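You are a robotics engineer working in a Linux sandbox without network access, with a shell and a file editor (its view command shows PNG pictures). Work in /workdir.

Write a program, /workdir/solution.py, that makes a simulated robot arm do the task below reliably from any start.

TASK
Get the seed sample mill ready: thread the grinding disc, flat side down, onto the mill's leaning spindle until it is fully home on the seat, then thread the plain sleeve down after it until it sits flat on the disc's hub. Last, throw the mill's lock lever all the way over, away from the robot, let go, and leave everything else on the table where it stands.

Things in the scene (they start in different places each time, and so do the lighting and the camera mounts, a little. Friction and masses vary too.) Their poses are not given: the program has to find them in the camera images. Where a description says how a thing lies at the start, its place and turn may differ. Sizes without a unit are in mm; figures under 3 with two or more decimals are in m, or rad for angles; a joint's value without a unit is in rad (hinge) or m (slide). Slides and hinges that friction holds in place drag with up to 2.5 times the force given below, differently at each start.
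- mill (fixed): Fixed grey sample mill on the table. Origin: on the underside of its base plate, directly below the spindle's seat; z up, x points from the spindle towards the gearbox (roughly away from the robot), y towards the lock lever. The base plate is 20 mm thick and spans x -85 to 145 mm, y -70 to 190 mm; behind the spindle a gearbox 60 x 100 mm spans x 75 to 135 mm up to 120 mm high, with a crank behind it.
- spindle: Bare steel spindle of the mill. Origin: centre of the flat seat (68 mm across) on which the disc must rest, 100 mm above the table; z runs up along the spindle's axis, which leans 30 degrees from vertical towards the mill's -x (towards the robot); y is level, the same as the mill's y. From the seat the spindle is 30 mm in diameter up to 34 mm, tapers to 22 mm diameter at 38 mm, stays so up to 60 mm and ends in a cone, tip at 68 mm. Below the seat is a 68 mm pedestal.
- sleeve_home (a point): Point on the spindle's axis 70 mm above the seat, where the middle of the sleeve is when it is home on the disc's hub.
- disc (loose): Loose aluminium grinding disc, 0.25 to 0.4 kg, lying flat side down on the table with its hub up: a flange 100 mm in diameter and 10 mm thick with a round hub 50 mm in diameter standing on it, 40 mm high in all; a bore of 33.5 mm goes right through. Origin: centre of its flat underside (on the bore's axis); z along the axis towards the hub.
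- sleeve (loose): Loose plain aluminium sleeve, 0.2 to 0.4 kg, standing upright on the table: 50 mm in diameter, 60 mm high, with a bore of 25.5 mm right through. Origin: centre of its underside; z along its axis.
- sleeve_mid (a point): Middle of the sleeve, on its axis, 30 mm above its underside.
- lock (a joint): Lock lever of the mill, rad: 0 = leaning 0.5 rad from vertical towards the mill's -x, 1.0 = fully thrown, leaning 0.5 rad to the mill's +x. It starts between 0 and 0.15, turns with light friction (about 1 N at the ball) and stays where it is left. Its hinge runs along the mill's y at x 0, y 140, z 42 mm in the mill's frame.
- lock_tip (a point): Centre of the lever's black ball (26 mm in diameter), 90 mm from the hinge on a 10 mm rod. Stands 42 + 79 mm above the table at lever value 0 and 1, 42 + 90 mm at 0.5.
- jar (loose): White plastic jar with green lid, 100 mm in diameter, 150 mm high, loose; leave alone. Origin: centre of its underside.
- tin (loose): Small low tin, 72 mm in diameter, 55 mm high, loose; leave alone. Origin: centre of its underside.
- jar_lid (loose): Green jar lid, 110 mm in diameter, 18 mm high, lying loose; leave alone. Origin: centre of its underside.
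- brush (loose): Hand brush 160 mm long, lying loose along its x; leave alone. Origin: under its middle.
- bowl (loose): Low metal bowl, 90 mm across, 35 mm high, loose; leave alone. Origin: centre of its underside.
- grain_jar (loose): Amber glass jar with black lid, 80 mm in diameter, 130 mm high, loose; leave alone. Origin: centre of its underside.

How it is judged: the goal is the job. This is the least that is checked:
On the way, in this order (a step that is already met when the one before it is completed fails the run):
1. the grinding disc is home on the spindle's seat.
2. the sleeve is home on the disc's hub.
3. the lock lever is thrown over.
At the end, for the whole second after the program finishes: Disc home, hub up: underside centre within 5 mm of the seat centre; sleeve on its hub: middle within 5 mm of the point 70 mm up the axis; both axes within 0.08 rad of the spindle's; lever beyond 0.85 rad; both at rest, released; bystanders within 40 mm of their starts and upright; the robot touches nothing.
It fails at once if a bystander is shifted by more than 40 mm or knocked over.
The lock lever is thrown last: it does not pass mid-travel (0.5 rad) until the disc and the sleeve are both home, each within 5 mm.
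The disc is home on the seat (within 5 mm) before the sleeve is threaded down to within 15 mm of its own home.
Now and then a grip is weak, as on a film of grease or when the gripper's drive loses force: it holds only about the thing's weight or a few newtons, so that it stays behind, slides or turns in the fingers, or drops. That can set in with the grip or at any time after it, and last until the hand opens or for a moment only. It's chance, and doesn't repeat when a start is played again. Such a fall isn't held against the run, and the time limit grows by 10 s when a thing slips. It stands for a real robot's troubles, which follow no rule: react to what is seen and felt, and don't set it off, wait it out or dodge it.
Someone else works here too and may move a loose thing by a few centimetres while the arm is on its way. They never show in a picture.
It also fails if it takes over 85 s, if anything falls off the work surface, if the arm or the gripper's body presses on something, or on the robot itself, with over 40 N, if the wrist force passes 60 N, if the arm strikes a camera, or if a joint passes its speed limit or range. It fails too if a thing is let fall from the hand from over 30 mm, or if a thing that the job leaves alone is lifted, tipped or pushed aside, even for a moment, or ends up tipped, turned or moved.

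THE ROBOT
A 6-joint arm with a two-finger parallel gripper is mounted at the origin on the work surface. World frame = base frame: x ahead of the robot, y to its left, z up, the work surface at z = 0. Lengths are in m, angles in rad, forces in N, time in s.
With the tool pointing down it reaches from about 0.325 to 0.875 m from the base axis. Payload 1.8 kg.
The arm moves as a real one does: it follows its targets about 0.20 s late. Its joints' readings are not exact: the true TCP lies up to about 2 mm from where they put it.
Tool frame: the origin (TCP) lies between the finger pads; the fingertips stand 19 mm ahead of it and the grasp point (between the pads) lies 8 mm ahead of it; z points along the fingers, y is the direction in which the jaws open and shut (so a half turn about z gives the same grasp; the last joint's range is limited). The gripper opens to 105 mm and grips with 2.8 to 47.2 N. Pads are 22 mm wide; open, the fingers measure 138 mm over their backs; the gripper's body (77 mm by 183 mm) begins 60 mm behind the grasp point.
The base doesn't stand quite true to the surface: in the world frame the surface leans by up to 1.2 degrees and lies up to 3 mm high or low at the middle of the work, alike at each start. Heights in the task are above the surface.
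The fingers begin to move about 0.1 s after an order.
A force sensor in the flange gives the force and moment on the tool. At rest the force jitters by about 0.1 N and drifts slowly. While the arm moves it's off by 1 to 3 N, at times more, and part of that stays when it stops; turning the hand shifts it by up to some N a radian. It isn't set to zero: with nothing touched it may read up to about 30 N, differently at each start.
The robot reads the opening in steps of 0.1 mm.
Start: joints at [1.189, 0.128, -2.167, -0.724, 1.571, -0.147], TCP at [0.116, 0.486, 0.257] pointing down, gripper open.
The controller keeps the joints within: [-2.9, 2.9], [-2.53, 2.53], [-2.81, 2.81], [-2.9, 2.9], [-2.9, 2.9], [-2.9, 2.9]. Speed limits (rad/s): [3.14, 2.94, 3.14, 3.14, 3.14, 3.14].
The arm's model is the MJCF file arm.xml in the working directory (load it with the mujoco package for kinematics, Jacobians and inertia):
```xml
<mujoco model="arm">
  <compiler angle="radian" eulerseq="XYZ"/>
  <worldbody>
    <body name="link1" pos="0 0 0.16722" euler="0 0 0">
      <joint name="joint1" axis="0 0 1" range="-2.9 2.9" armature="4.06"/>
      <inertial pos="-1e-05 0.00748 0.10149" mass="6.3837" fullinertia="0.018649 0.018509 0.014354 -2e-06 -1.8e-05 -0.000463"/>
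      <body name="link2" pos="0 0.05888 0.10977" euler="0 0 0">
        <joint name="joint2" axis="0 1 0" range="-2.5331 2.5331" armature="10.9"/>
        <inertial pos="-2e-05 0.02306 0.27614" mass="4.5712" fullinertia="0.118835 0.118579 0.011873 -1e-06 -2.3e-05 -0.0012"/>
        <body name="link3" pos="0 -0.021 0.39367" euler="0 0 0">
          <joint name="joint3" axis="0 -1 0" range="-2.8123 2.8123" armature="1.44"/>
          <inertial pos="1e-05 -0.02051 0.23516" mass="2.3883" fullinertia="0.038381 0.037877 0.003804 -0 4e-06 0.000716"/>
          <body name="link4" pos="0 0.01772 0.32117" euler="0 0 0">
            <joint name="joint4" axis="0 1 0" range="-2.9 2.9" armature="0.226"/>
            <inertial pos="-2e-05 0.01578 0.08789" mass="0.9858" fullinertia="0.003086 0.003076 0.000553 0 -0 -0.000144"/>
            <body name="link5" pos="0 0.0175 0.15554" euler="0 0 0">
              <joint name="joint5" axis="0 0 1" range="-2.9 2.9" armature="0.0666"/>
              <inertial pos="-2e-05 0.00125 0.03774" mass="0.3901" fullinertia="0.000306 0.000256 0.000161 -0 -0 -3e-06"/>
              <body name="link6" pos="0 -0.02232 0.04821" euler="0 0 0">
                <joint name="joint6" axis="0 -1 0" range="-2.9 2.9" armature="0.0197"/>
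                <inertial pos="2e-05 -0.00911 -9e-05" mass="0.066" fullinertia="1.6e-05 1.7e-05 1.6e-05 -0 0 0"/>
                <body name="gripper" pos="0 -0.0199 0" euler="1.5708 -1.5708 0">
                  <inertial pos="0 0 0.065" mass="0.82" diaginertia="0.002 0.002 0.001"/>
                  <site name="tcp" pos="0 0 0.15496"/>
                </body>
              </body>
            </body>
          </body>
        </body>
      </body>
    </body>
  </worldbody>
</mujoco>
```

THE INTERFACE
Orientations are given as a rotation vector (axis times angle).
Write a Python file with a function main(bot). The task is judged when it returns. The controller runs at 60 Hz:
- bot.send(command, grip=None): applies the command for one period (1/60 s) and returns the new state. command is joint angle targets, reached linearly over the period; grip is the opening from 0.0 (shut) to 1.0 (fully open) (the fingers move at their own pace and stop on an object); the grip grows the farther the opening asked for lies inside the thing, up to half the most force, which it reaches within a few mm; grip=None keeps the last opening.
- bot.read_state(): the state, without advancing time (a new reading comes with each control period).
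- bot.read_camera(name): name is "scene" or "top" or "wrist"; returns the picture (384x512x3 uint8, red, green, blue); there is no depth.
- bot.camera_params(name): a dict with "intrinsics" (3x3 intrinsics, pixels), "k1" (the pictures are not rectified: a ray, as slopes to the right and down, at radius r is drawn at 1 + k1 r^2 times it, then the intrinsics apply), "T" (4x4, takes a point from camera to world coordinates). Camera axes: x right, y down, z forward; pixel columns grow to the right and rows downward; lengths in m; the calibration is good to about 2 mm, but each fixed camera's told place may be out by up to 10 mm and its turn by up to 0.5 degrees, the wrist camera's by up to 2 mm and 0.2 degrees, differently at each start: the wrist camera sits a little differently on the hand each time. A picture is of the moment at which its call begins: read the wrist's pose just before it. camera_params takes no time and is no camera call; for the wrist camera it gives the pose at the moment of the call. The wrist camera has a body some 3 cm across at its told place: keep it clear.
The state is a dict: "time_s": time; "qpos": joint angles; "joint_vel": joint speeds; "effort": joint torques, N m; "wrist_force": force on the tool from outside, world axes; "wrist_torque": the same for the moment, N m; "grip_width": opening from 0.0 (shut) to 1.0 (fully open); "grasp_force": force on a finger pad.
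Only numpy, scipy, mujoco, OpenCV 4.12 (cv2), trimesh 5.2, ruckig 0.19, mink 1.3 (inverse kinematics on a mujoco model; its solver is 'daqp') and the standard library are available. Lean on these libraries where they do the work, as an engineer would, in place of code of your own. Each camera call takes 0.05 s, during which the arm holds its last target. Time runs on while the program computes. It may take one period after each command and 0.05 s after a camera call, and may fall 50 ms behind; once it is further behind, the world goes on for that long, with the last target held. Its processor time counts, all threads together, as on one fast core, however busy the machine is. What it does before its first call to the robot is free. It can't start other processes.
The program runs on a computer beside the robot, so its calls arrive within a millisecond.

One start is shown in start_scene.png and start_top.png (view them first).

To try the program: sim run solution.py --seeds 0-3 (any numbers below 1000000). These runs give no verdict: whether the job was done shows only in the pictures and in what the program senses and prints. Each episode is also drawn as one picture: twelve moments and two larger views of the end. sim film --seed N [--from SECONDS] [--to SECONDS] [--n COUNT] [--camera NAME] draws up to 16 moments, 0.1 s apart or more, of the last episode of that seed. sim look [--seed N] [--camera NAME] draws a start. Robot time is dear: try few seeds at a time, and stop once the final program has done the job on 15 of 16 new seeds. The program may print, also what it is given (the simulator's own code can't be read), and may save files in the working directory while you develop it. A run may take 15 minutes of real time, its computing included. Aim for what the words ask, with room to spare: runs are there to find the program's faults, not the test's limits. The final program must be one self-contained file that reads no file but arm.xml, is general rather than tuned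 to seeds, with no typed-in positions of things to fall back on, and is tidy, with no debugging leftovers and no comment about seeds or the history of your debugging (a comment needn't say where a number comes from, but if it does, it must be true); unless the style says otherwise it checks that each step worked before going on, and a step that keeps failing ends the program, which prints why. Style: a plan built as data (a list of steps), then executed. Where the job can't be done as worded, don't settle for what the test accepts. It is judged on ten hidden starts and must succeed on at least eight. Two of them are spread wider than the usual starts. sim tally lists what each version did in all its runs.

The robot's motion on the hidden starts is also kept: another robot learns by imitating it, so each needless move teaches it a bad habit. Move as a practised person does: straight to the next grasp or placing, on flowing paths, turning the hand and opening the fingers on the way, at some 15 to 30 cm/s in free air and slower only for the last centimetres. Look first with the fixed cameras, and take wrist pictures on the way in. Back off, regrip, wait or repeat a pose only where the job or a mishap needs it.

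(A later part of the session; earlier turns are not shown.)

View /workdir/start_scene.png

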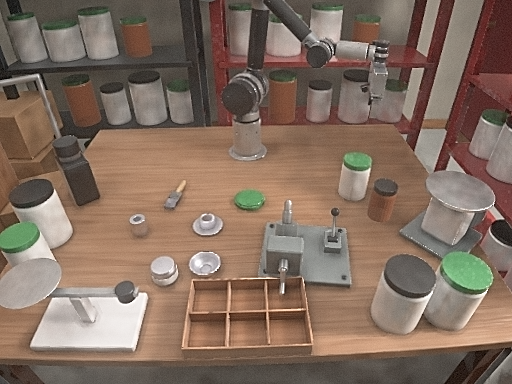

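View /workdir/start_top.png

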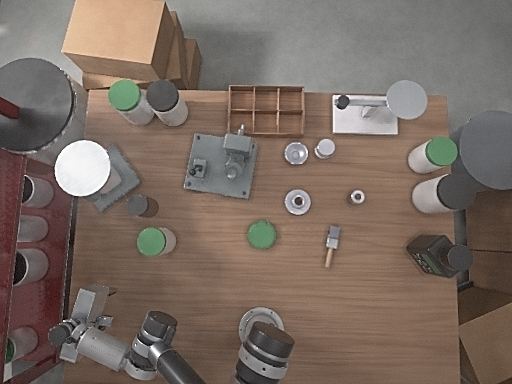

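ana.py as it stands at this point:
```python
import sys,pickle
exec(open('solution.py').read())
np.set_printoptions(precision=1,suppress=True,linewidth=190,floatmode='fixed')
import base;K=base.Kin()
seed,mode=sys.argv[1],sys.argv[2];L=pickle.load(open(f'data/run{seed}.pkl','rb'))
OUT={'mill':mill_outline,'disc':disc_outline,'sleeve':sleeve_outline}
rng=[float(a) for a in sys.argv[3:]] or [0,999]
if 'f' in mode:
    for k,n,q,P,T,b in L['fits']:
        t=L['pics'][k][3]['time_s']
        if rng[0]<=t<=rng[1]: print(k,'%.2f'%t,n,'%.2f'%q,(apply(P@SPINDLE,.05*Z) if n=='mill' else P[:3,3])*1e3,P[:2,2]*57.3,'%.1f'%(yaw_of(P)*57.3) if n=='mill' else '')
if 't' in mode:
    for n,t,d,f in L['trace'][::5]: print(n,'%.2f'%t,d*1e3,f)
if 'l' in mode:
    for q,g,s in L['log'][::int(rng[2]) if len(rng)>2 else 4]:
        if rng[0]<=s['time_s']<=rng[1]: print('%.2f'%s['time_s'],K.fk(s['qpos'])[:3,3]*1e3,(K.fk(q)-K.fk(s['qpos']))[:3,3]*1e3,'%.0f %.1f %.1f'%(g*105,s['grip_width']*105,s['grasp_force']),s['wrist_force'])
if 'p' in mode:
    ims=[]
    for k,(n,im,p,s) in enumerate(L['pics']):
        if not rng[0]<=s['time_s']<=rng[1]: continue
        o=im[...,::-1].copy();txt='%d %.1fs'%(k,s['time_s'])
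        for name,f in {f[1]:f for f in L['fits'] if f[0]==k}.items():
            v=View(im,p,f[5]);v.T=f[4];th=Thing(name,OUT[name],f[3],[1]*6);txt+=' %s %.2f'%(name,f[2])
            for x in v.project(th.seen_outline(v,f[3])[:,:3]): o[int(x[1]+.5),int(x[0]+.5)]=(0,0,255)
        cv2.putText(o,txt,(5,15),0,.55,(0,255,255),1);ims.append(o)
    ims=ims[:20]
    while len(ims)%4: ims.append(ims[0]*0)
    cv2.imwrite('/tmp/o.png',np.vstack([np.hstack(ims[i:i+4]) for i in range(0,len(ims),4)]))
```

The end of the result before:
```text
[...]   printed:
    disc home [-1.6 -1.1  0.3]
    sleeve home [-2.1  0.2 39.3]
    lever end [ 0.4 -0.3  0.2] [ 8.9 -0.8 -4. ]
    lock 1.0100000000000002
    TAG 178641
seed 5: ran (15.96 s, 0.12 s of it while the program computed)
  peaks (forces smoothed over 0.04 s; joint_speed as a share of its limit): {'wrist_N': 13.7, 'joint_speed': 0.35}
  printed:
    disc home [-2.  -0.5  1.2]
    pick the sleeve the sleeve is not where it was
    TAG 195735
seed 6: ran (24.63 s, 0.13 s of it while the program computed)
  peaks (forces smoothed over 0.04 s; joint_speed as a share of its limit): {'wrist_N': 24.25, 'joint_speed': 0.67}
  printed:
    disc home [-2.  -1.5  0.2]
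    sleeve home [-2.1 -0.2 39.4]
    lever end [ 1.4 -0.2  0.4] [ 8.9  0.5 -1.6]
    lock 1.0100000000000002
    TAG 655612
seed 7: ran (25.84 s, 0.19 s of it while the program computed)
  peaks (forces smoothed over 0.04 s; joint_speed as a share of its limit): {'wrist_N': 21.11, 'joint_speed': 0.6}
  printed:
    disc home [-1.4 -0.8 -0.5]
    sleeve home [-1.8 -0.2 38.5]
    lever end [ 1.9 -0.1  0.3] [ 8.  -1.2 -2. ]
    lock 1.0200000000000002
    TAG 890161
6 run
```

```bash
cd /workdir; python ana.py 2 fp; python ana.py 2 l 4 11 12;cp /tmp/o.png /tmp/o2.png; python ana.py 3 fp 11 20; cp /tmp/o.png /tmp/o3.png;python ana.py 5 fp 11 20; python -c "
import cv2,numpy as np
cv2.imwrite('/tmp/o.png',np.vstack([cv2.imread('/tmp/o3.png'),cv2.imread('/tmp/o.png')]))"; python ana.py 4 l 21 22.6 2
```

View /tmp/o2.png

View /tmp/o.png

```text
1 2.17 mill 0.28 [533.9 103.7 139.3] [-0.1  0.3] -11.2
1 2.17 mill 0.73 [521.2 103.2 139.7] [ 0.5 -0.9] -11.7
2 2.52 mill 0.86 [521.5 103.8 139.1] [ 0.7 -0.8] -11.8
3 3.91 disc 0.93 [ 411.9 -354.2   -4.9] [ 0.3 -1.0] 
4 4.26 disc 0.33 [ 411.2 -354.0   -5.1] [ 0.4 -1.0] 
4 4.26 disc 0.94 [ 429.0 -363.1   -4.3] [ 0.2 -1.0] 
5 4.61 disc 0.88 [ 429.8 -362.5   -4.5] [ 0.2 -0.9] 
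6 4.96 disc 0.91 [ 429.4 -362.2   -4.8] [ 0.2 -0.8] 
7 5.86 disc 0.90 [ 0.2  0.7 33.0] [-0.4  0.0] 
8 6.21 disc 0.91 [ 0.5  0.7 34.0] [-0.5  0.0] 
9 6.56 disc 0.25 [ 0.9  1.1 34.2] [-0.5  0.1] 
10 6.91 disc 0.24 [ 0.8  1.2 34.2] [-0.4  0.1] 
11 7.26 disc 0.20 [ 0.2  1.2 34.1] [-0.8  0.1] 
12 7.61 disc 0.14 [ 0.2  1.0 34.0] [-0.7  0.1] 
13 7.96 disc 0.28 [ 0.4  1.2 34.1] [-0.8  0.1] 
14 8.31 disc 0.31 [ 0.2  1.3 34.1] [-0.8  0.1] 
14 8.31 mill 0.54 [522.2 105.3 140.4] [ 0.8 -0.7] -11.8
15 8.66 disc 0.21 [-0.0  1.1 33.8] [-0.9  0.1] 
15 8.66 mill 0.87 [521.7 105.3 139.9] [ 0.7 -0.8] -11.7
16 12.62 disc 0.19 [544.6 100.7  93.8] [-27.5   5.1] 
4.19 [ 434.7 -263.7  168.2] [-15.8 -50.3 -20.1] 76 76.1 0.0 [ -3.7  -5.6 -22.5]
4.44 [ 418.2 -322.2  150.6] [  2.2 -32.7 -17.9] 76 76.1 0.0 [ -3.9  -6.8 -23.5]
4.69 [ 423.4 -355.6  128.7] [  5.8  -8.0 -33.5] 76 76.1 0.0 [ -3.7  -7.6 -21.7]
4.89 [ 427.4 -361.5   98.0] [  2.5  -1.5 -35.3] 76 76.1 0.0 [ -3.6  -7.8 -22.8]
5.14 [ 427.5 -361.7   60.8] [  2.2  -1.1 -19.0] 76 76.1 0.0 [ -4.4  -7.4 -23.4]
5.34 [ 428.8 -363.3   44.1] [  0.7   0.6 -14.4] 76 76.1 0.0 [ -3.9  -6.7 -23.2]
5.54 [ 428.4 -362.9   30.7] [ 1.1  0.2 -2.5] 40 76.1 0.0 [ -4.6  -6.8 -23.1]
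5.74 [ 428.9 -363.5   29.0] [ 0.6  0.8 -0.8] 40 61.4 0.0 [ -3.6  -6.8 -22.8]
5.99 [ 429.0 -363.7   29.1] [0.5 1.1 2.1] 40 48.6 23.6 [ -5.2  -5.3 -18.9]
6.19 [ 428.5 -363.2   29.9] [ 1.0  0.5 25.7] 40 48.5 23.6 [ -4.2  -6.6 -27.3]
6.44 [ 431.2 -366.2   67.4] [-1.7  3.7 43.4] 40 42.1 0.0 [ -3.1  -6.0 -23.9]
6.69 [ 431.3 -365.7  122.7] [-0.7 22.0 25.6] 40 40.0 0.0 [ -3.8  -6.9 -25.2]
6.89 [ 432.1 -345.1  148.5] [ 1.1 45.3  9.7] 40 40.0 0.0 [ -3.5  -7.8 -22.5]
7.14 [ 435.7 -289.9  161.2] [ 1.3 56.6  7.5] 40 40.0 0.0 [ -1.0  -7.5 -22.4]
7.39 [ 440.4 -223.9  171.7] [ 0.6 57.2  7.5] 40 40.0 0.0 [ -4.8  -7.3 -24.3]
7.59 [ 444.9 -170.9  183.9] [-0.8 57.5  3.8] 40 40.0 0.0 [ -2.9  -8.0 -21.9]
7.84 [ 449.9 -103.7  195.0] [-1.9 56.8  3.1] 40 40.0 0.0 [ -5.7 -10.0 -25.1]
8.09 [453.6 -38.0 203.7] [-2.1 43.5  2.6] 40 40.0 0.0 [ -4.2  -6.7 -21.8]
8.29 [455.8   2.0 208.0] [ 2.6 33.8  0.2] 40 40.0 0.0 [ -4.5  -6.7 -23.8]
8.54 [462.3  41.8 209.5] [ 9.2 34.1 -0.9] 40 40.0 0.0 [ -2.7  -7.1 -24.0]
8.79 [474.7  81.7 208.2] [ 7.3 26.5  0.8] 40 40.0 0.0 [ -3.4  -7.7 -22.6]
8.99 [481.5 104.4 208.8] [2.0 8.8 0.7] 40 40.0 0.0 [ -4.6  -7.1 -23.1]
9.19 [483.9 111.7 210.1] [ 3.2  0.9 -7.1] 40 40.0 0.0 [ -3.6  -7.2 -24.3]
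9.39 [487.4 112.4 204.2] [  4.4  -0.8 -10.0] 40 40.0 0.0 [ -3.7  -7.4 -22.9]
9.59 [491.5 113.0 193.2] [ 5.1 -2.3 -7.6] 40 40.0 0.0 [ -3.9  -7.5 -23.7]
9.79 [496.2 113.4 184.8] [ 5.2 -3.6 -8.0] 40 40.0 0.0 [ -4.1  -7.4 -23.4]
9.99 [501.4 110.8 176.3] [ 4.7 -1.9 -8.2] 40 40.0 0.0 [ -4.2  -6.7 -22.8]
10.19 [506.4 109.1 167.7] [ 4.5 -1.0 -8.2] 40 40.0 0.0 [ -4.3  -7.5 -23.5]
10.39 [511.2 108.0 159.0] [ 4.5 -0.8 -8.3] 40 40.0 0.0 [ -4.3  -6.8 -23.2]
10.59 [516.0 107.1 150.3] [ 4.5 -0.8 -8.3] 40 40.0 0.0 [ -3.9  -7.0 -23.4]
10.79 [520.8 106.3 141.6] [ 4.4 -0.8 -8.2] 40 40.0 0.0 [ -4.0  -7.3 -23.4]
10.99 [525.1 105.4 133.1] [ 2.4 -0.4 -3.8] 40 40.0 0.0 [ -3.3  -7.3 -23.5]
17 12.32 disc 0.92 [480.7 110.0  97.7] [-27.8  -2.1] 
18 13.57 sleeve 0.92 [ 498.3 -223.9   -8.6] [ 1.1 -0.8] 
19 13.92 sleeve 0.89 [ 497.8 -222.5   -9.0] [ 1.0 -0.8] 
20 14.27 sleeve 0.80 [ 497.3 -221.0   -8.6] [ 0.9 -0.9] 
21 14.62 sleeve 0.63 [ 496.8 -221.3   -7.4] [ 0.9 -0.9] 
21 14.62 sleeve 0.63 [ 496.7 -221.2   -7.5] [ 0.9 -0.9] 
17 12.34 disc 0.79 [579.5  94.4  95.2] [-27.7  -5.0] 
18 13.11 sleeve 0.35 [ 480.4 -132.9   -8.1] [ 0.8 -1.3] 
18 13.11 sleeve 0.83 [ 481.7 -138.0   -9.6] [ 0.9 -1.1] 
19 13.46 sleeve 0.90 [ 481.3 -136.9   -9.3] [ 1.0 -1.2] 
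20 13.81 sleeve 0.82 [ 481.3 -136.4  -10.3] [ 0.8 -0.8] 
21 14.16 sleeve 0.62 [ 480.8 -136.1   -9.2] [ 0.8 -0.9] 
21 14.16 sleeve 0.60 [ 480.7 -136.0   -9.2] [ 0.8 -0.9] 
21.01 [574.4 271.9 140.9] [18.2 -8.2 -0.6] 4 4.0 0.7 [-20.3   4.9  -4.6]
21.04 [577.7 270.8 141.1] [17.7 -7.7 -1.1] 4 4.0 0.6 [-20.8   5.0  -4.6]
21.07 [580.9 269.6 141.3] [17.3 -7.0 -1.7] 4 4.0 0.6 [-19.1   5.5  -4.3]
21.11 [584.1 268.4 141.3] [16.9 -6.4 -2.5] 4 4.0 0.5 [-19.7   5.0  -4.6]
21.14 [587.2 267.2 141.2] [16.7 -5.9 -3.3] 4 4.0 0.5 [-19.4   5.3  -4.1]
21.18 [590.3 266.2 141.0] [16.6 -5.4 -4.0] 4 4.0 0.5 [-19.3   5.5  -4.6]
21.21 [593.3 265.2 140.7] [16.7 -5.0 -4.6] 4 4.0 0.5 [-18.9   4.6  -4.8]
21.24 [596.3 264.2 140.2] [16.7 -4.7 -5.1] 4 4.0 0.4 [-19.7   4.9  -4.1]
21.27 [599.3 263.3 139.6] [16.8 -4.5 -5.5] 4 4.0 0.4 [-19.6   5.3  -4.5]
21.31 [602.3 262.5 138.8] [16.9 -4.2 -5.6] 4 4.0 0.4 [-18.4   5.0  -4.4]
21.34 [605.2 261.7 137.8] [16.8 -4.0 -5.6] 4 4.0 0.4 [-19.2   5.0  -5.1]
21.38 [608.2 260.9 136.8] [16.4 -3.8 -5.5] 4 4.0 0.4 [-18.6   4.3  -4.0]
21.41 [611.2 260.2 135.8] [15.6 -3.5 -5.1] 4 4.0 0.4 [-18.6   4.5  -4.9]
21.44 [614.1 259.5 134.7] [14.3 -3.2 -4.6] 4 4.0 0.3 [-18.5   4.5  -4.5]
21.48 [616.9 258.9 133.6] [12.6 -2.7 -3.8] 4 4.0 0.3 [-18.3   4.4  -4.4]
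21.51 [619.5 258.2 132.5] [10.6 -2.2 -2.9] 4 4.0 0.3 [-19.9   5.3  -4.9]
21.54 [621.9 257.7 131.5] [ 8.6 -1.7 -2.0] 4 4.0 0.3 [-19.4   4.5  -5.2]
21.57 [623.9 257.2 130.6] [ 7.1 -1.3 -1.2] 4 4.0 0.3 [-19.7   4.2  -4.6]
21.61 [625.5 256.8 129.9] [ 5.9 -1.0 -0.4] 4 4.0 0.3 [-18.9   4.0  -5.2]
21.64 [626.8 256.4 129.4] [ 5.1 -0.8  0.1] 4 4.0 0.3 [-18.6   4.5  -5.3]
21.68 [627.9 256.2 129.1] [ 4.5 -0.7  0.4] 4 4.0 0.3 [-18.5   4.7  -4.8]
21.71 [628.8 256.0 128.9] [ 4.1 -0.6  0.5] 4 4.0 0.4 [-18.8   4.4  -5.6]
21.74 [629.5 255.9 128.8] [ 3.9 -0.6  0.6] 4 4.0 0.5 [-19.5   4.7  -6.7]
21.77 [630.1 255.8 128.8] [ 3.8 -0.6  0.6] 4 4.0 0.5 [-19.4   4.5  -6.4]
21.81 [630.7 255.7 129.0] [ 3.6 -0.6  0.5] 4 4.0 0.5 [-19.6   4.2  -6.2]
21.84 [631.4 255.7 129.2] [ 3.4 -0.6  0.2] 4 4.0 0.5 [-19.8   4.6  -6.6]
21.88 [632.0 255.6 129.4] [ 3.3 -0.7  0.0] 4 4.0 0.5 [-19.6   4.1  -6.8]
21.91 [632.6 255.5 129.5] [ 3.2 -0.7 -0.1] 4 4.0 0.5 [-19.6   4.0  -6.4]
21.94 [633.2 255.5 129.6] [ 3.1 -0.7 -0.2] 4 4.0 0.5 [-19.6   4.1  -6.1]
21.98 [633.8 255.4 129.7] [ 3.0 -0.8 -0.3] 4 4.0 0.5 [-19.4   4.2  -6.0]
22.01 [634.3 255.3 129.7] [ 3.0 -0.8 -0.3] 4 4.0 0.5 [-19.0   4.9  -6.5]
22.04 [634.8 255.2 129.6] [ 2.9 -0.8 -0.3] 4 4.0 0.5 [-18.9   5.0  -6.7]
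22.07 [635.3 255.1 129.6] [ 2.9 -0.8 -0.2] 4 4.0 0.5 [-19.2   4.3  -6.4]
22.11 [635.8 255.0 129.5] [ 2.9 -0.8 -0.2] 4 4.0 0.5 [-19.3   4.6  -6.8]
22.14 [636.3 254.9 129.5] [ 2.9 -0.8 -0.1] 4 4.0 1.2 [-20.2   4.4  -6.6]
22.18 [636.5 254.9 129.3] [ 3.1 -0.8  0.1] 4 4.0 3.9 [-25.8   4.9  -2.4]
22.21 [636.7 254.9 129.1] [ 3.4 -1.0  0.2] 4 4.0 6.4 [-31.0   4.2   1.7]
22.24 [636.9 255.0 129.1] [-0.2 -0.0  0.1] 4 4.0 8.5 [-35.5   3.1   5.0]
22.27 [637.0 255.0 129.0] [-0.3 -0.1  0.3] 4 4.0 10.0 [-38.5   2.3   7.1]
22.31 [637.0 255.0 129.0] [-0.5 -0.0  0.7] 4 4.0 9.7 [-38.2   2.5   7.6]
22.34 [637.0 255.0 129.0] [-0.8  0.0  1.5] 4 4.0 9.7 [-38.0   2.3   7.8]
22.38 [637.0 255.0 129.0] [-1.4  0.2  2.8] 4 4.0 9.7 [-38.3   2.3   8.2]
22.41 [637.0 255.0 129.0] [-2.2  0.3  4.8] 4 4.0 9.7 [-38.2   2.8   7.9]
22.44 [637.0 255.0 129.0] [-3.3  0.6  7.5] 4 4.0 9.7 [-38.3   2.5   7.8]
22.48 [636.9 255.0 129.0] [-4.6  0.9 10.8] 4 4.0 8.8 [-36.1   3.1   8.6]
22.51 [636.8 254.9 129.0] [-6.2  1.2 14.8] 4 4.0 7.4 [-32.7   3.9   7.5]
22.54 [636.5 254.9 129.3] [-7.8  1.7 18.9] 4 4.0 3.9 [-25.2   6.2  -2.8]
22.57 [636.2 254.6 130.1] [-9.4  2.4 22.9] 4 4.0 0.3 [-18.6   4.3  -8.2]
```

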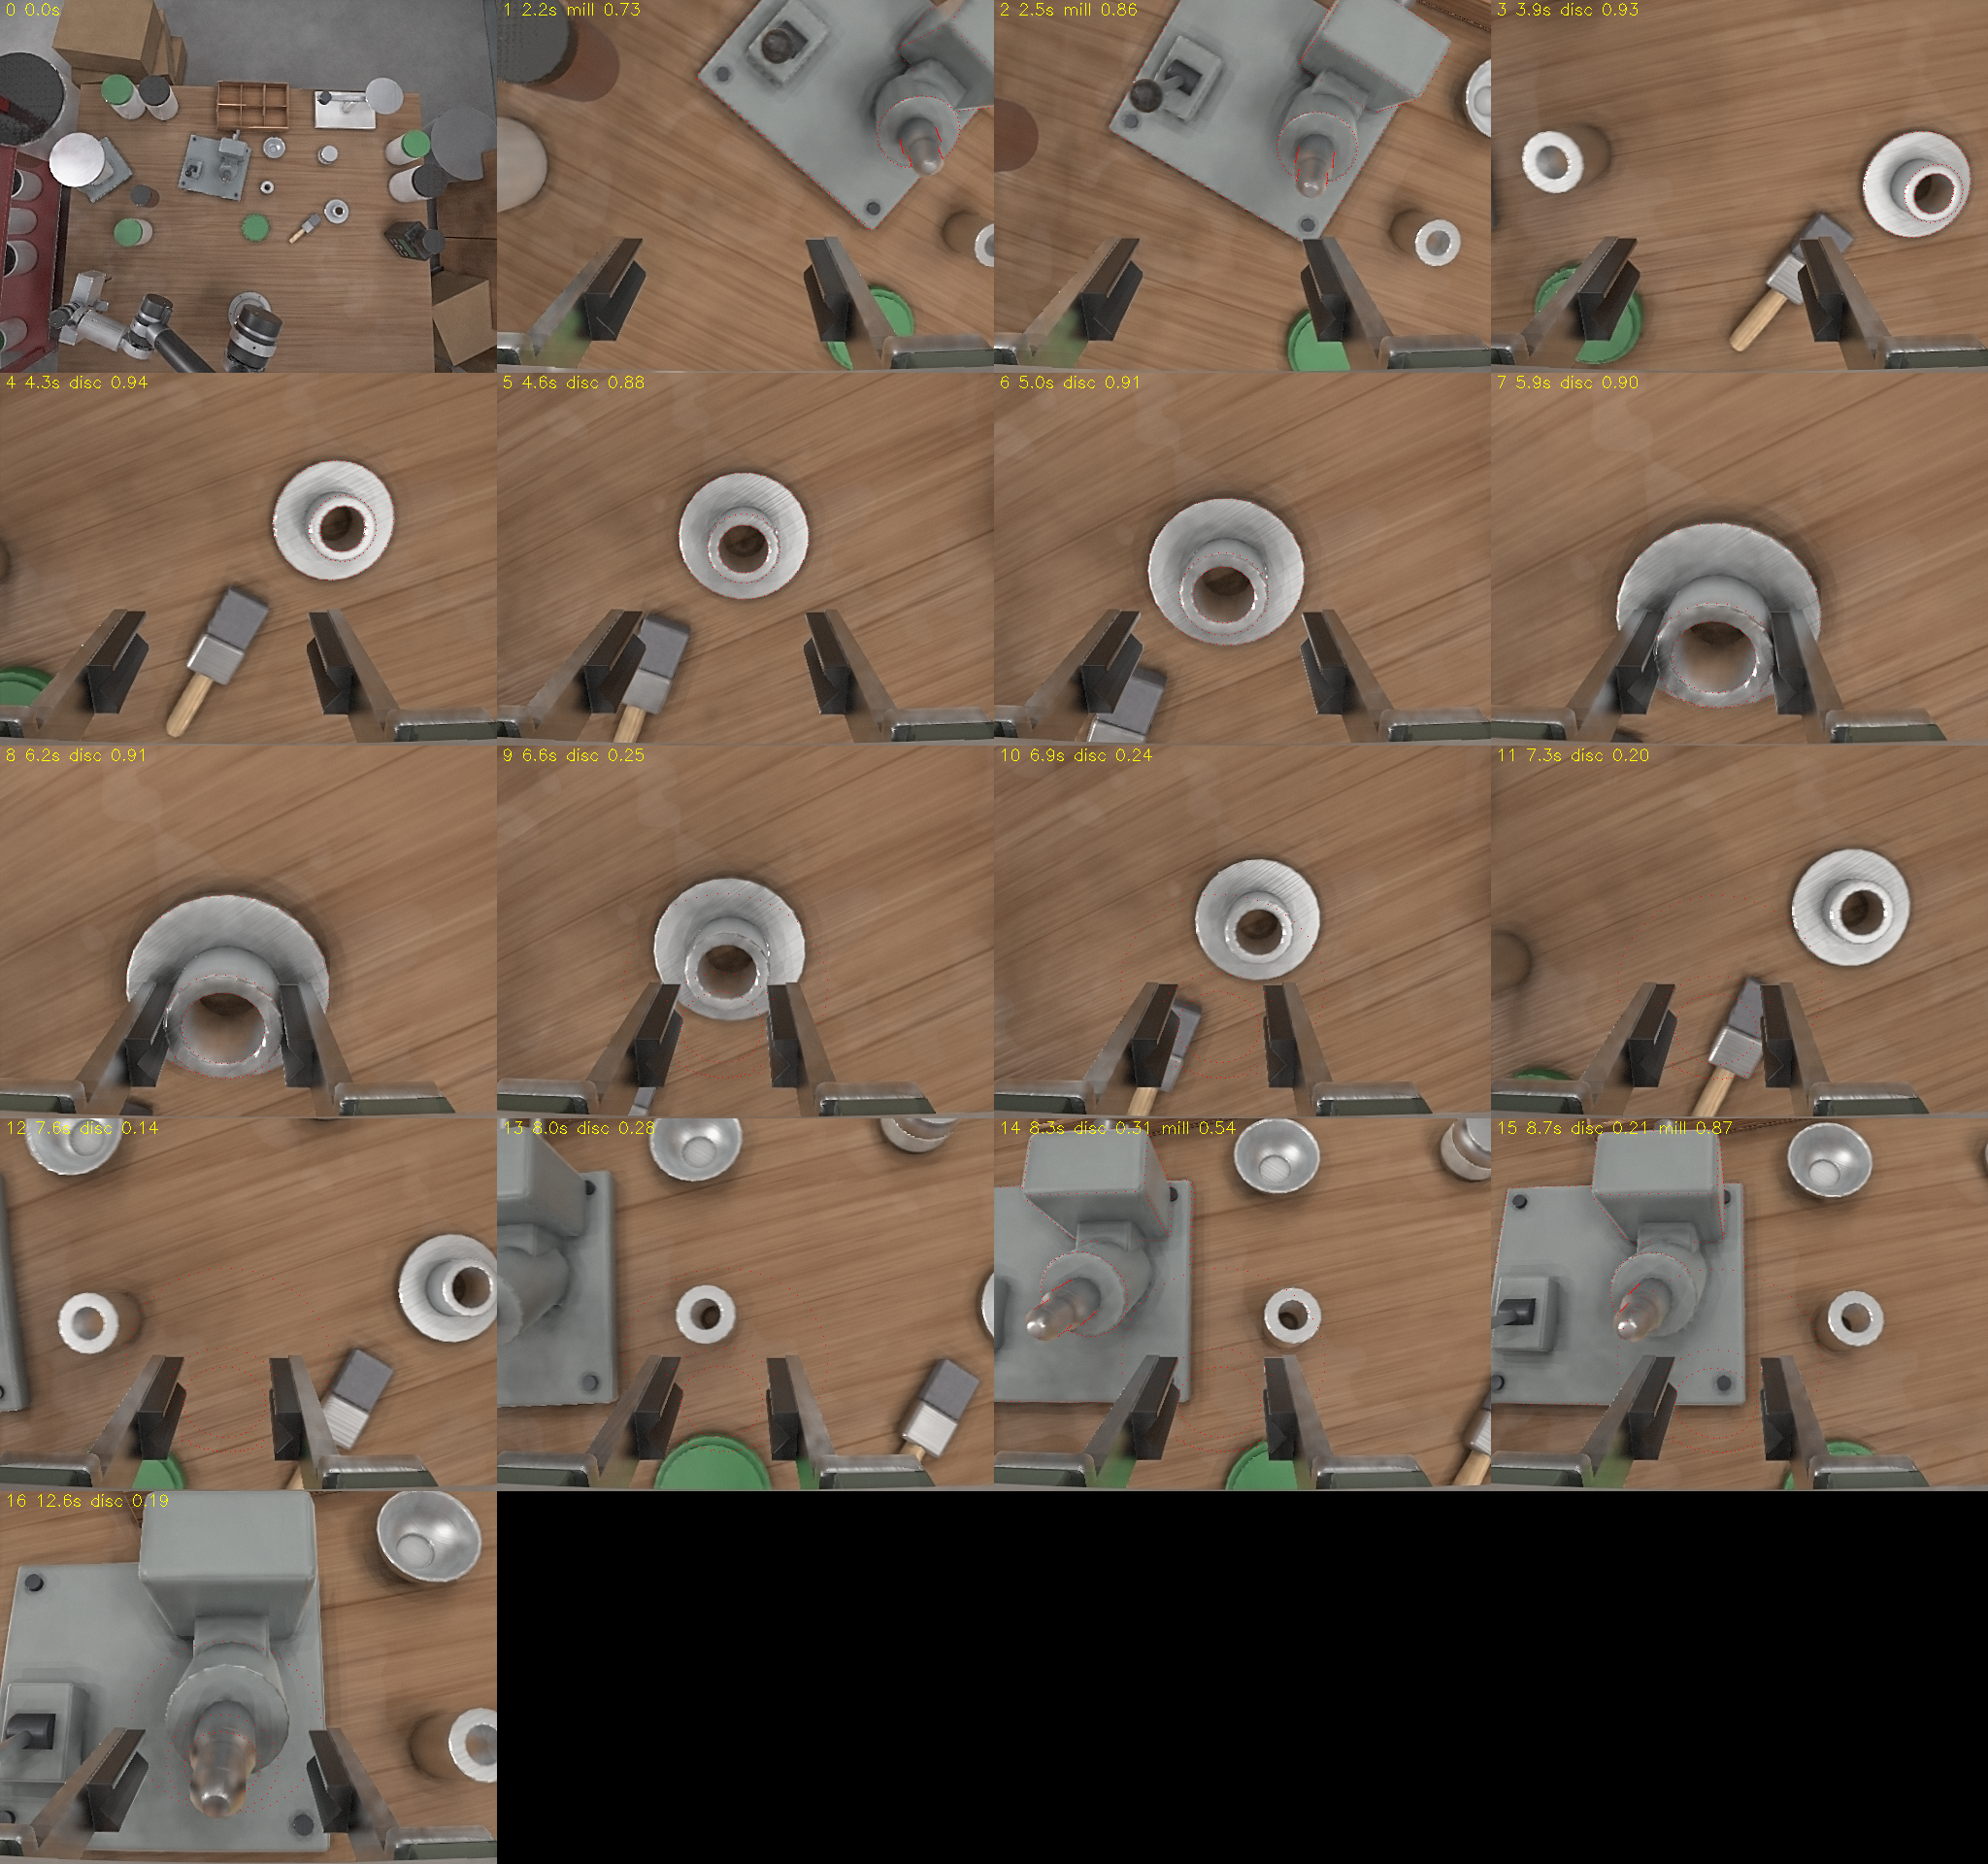

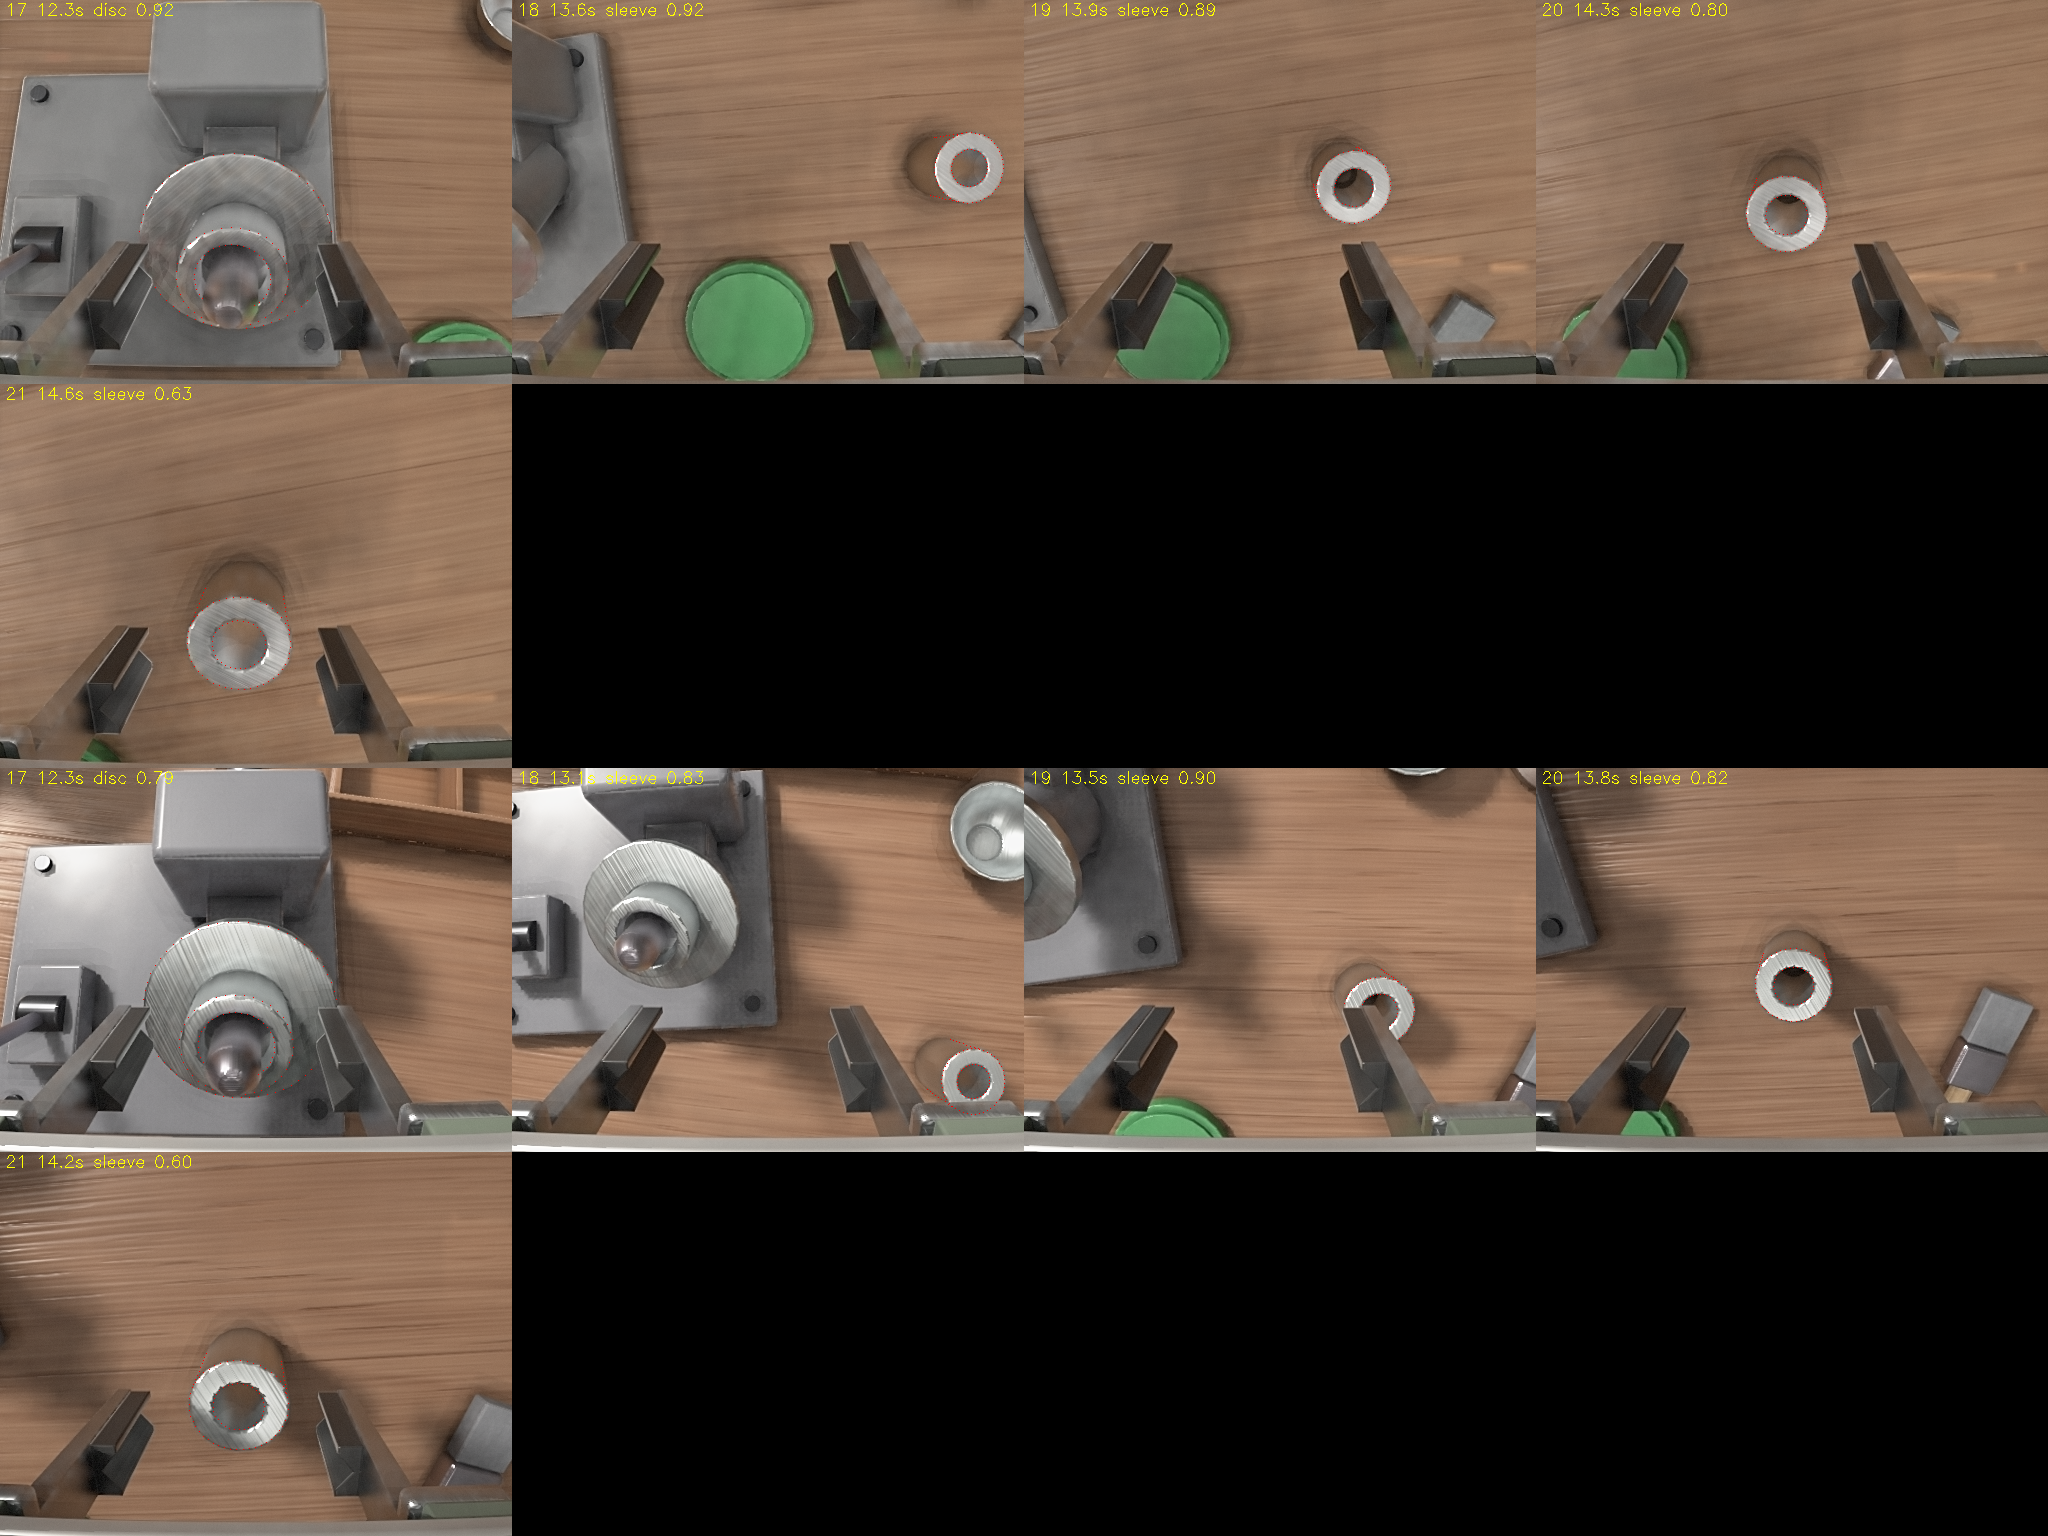

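```bash
cd /workdir; cat > cal.py <<'E'
import sys,pickle
exec(open('solution.py').read())
np.set_printoptions(precision=2,suppress=True,linewidth=190)
OUT={'mill':mill_outline,'disc':disc_outline,'sleeve':sleeve_outline}
def groups(name,p):
    r=np.hypot(p[:,0],p[:,1]);rad=unit(p*[1,1,0]+1e-9);D=np.zeros((len(p),3,6))
    if name=='disc': g=np.where(r>.04,0,np.where(r>.02,1,2))
    if name=='sleeve': g=np.where(r<.02,1,np.where(p[:,2]>.059,0,2))
    if name=='mill':
        s=apply(inv(SPINDLE),p);r=np.hypot(s[:,0],s[:,1]);sp=(r<.035)&(s[:,2]>-.001)
        gb=~sp&(p[:,2]>.0205)
        g=np.where(sp,np.where(r>.03,0,1),np.where(gb,2,3))
        c=np.where(gb[:,None],[.105,0,.07],[.03,.06,.01]);h=np.where(gb[:,None],[.03,.05,.05],[.115,.13,.01])
        rad=np.where(sp[:,None],unit(s*[1,1,0]+1e-9)@SPINDLE[:3,:3].T,np.sign(p-c)*(abs(p-c)>h-.0051))
    D[np.arange(len(p)),:,g]=rad;return D
for name in ['disc','sleeve','mill']:
  for usef in (0,1):
    H=np.eye(7)*1e-3;b=np.zeros(7);res=[]
    for seed in map(int,sys.argv[1:]):
        L=pickle.load(open(f'data/run{seed}.pkl','rb'))
        F=[f for f in {f[0]:f for f in L['fits'] if f[1]==name and f[2]>.58}.values() if f[3][0,3]>.2 and f[3][2,3]<.02]
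        if len(F)<3: continue
        P0=F[-1][3];A=[];y=[]
        for k,n,q,P,T,bl in F:
            v=View(*L['pics'][k][1:3],bl);o=Thing(n,OUT[n],P,[1]*6).seen_outline(v,P);px,t,nn=v.trace(o)
            off=np.arange(-3,3.1,1.);s=v.edge_profiles(px,t,nn,off);i=s[:,1:-1].argmax(1)+1;r=np.arange(len(s));a,c,d=s[r,i-1],s[r,i],s[r,i+1]
            ok=(c>a)&(c>d)&(c>.03);m=px+nn*(off[i]+.5*(a-d)/(a-2*c+d-1e-9))[:,None]
            p=apply(inv(P),o[:,:3]);dz=turn_between(P[:3,2],P0[:3,2]) if name!='mill' else P0@inv(P)
            R=dz[:3,:3]@P[:3,:3];w=p@R.T+P0[:3,3];p0=v.project(w)
            pull=np.stack([((v.project(w+1e-4*e)-p0)*nn).sum(1)/.1 for e in (X,Y,Z)],1)
            J=np.hstack([pull,np.cross(w-P0[:3,3],pull)*17,np.einsum('ni,ij,njk->nk',pull,R,groups(name,p)),usef*(((p0-v.K[:2,2])*nn).sum(1)/100)[:,None]])
            A.append(J[ok]);y.append(((m-p0)*nn).sum(1)[ok])
        A=np.vstack(A);y=np.hstack(y);Q=A[:,:6]@np.linalg.solve(A[:,:6].T@A[:,:6]+1e-2*np.eye(6),A[:,:6].T@np.c_[A[:,6:],y]);B=np.c_[A[:,6:],y]-Q
        H+=B[:,:7].T@B[:,:7];b+=B[:,:7].T@B[:,7];res.append(np.linalg.solve(B[:,:7].T@B[:,:7]+1e-3*np.eye(7),B[:,:7].T@B[:,7]))
    print(name,usef,np.linalg.solve(H,b),'sd',np.std(res,0))
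E
python cal.py 0 1 2 3 4 5 6 7
```

```text
disc 0 [ 0.33 -0.66  0.34  0.    0.    0.    0.  ] sd [0.67 0.39 0.19 0.   0.   0.   0.  ]
disc 1 [ 0.33 -0.67  0.34  0.    0.    0.   -0.15] sd [0.61 0.52 0.29 0.   0.   0.   6.82]
sleeve 0 [-0.52  0.32 -0.6   0.    0.    0.    0.  ] sd [0.09 0.05 0.18 0.   0.   0.   0.  ]
sleeve 1 [-0.51  0.33 -0.58  0.    0.    0.   -0.54] sd [0.09 0.04 0.17 0.   0.   0.   0.34]
mill 0 [-0.56 -0.14 -0.16 -0.03  0.    0.    0.  ] sd [0.23 0.05 0.21 0.31 0.   0.   0.  ]
mill 1 [-0.51 -0.14 -0.15  0.12  0.    0.   -0.95] sd [0.19 0.05 0.2  0.33 0.   0.   0.68]
```

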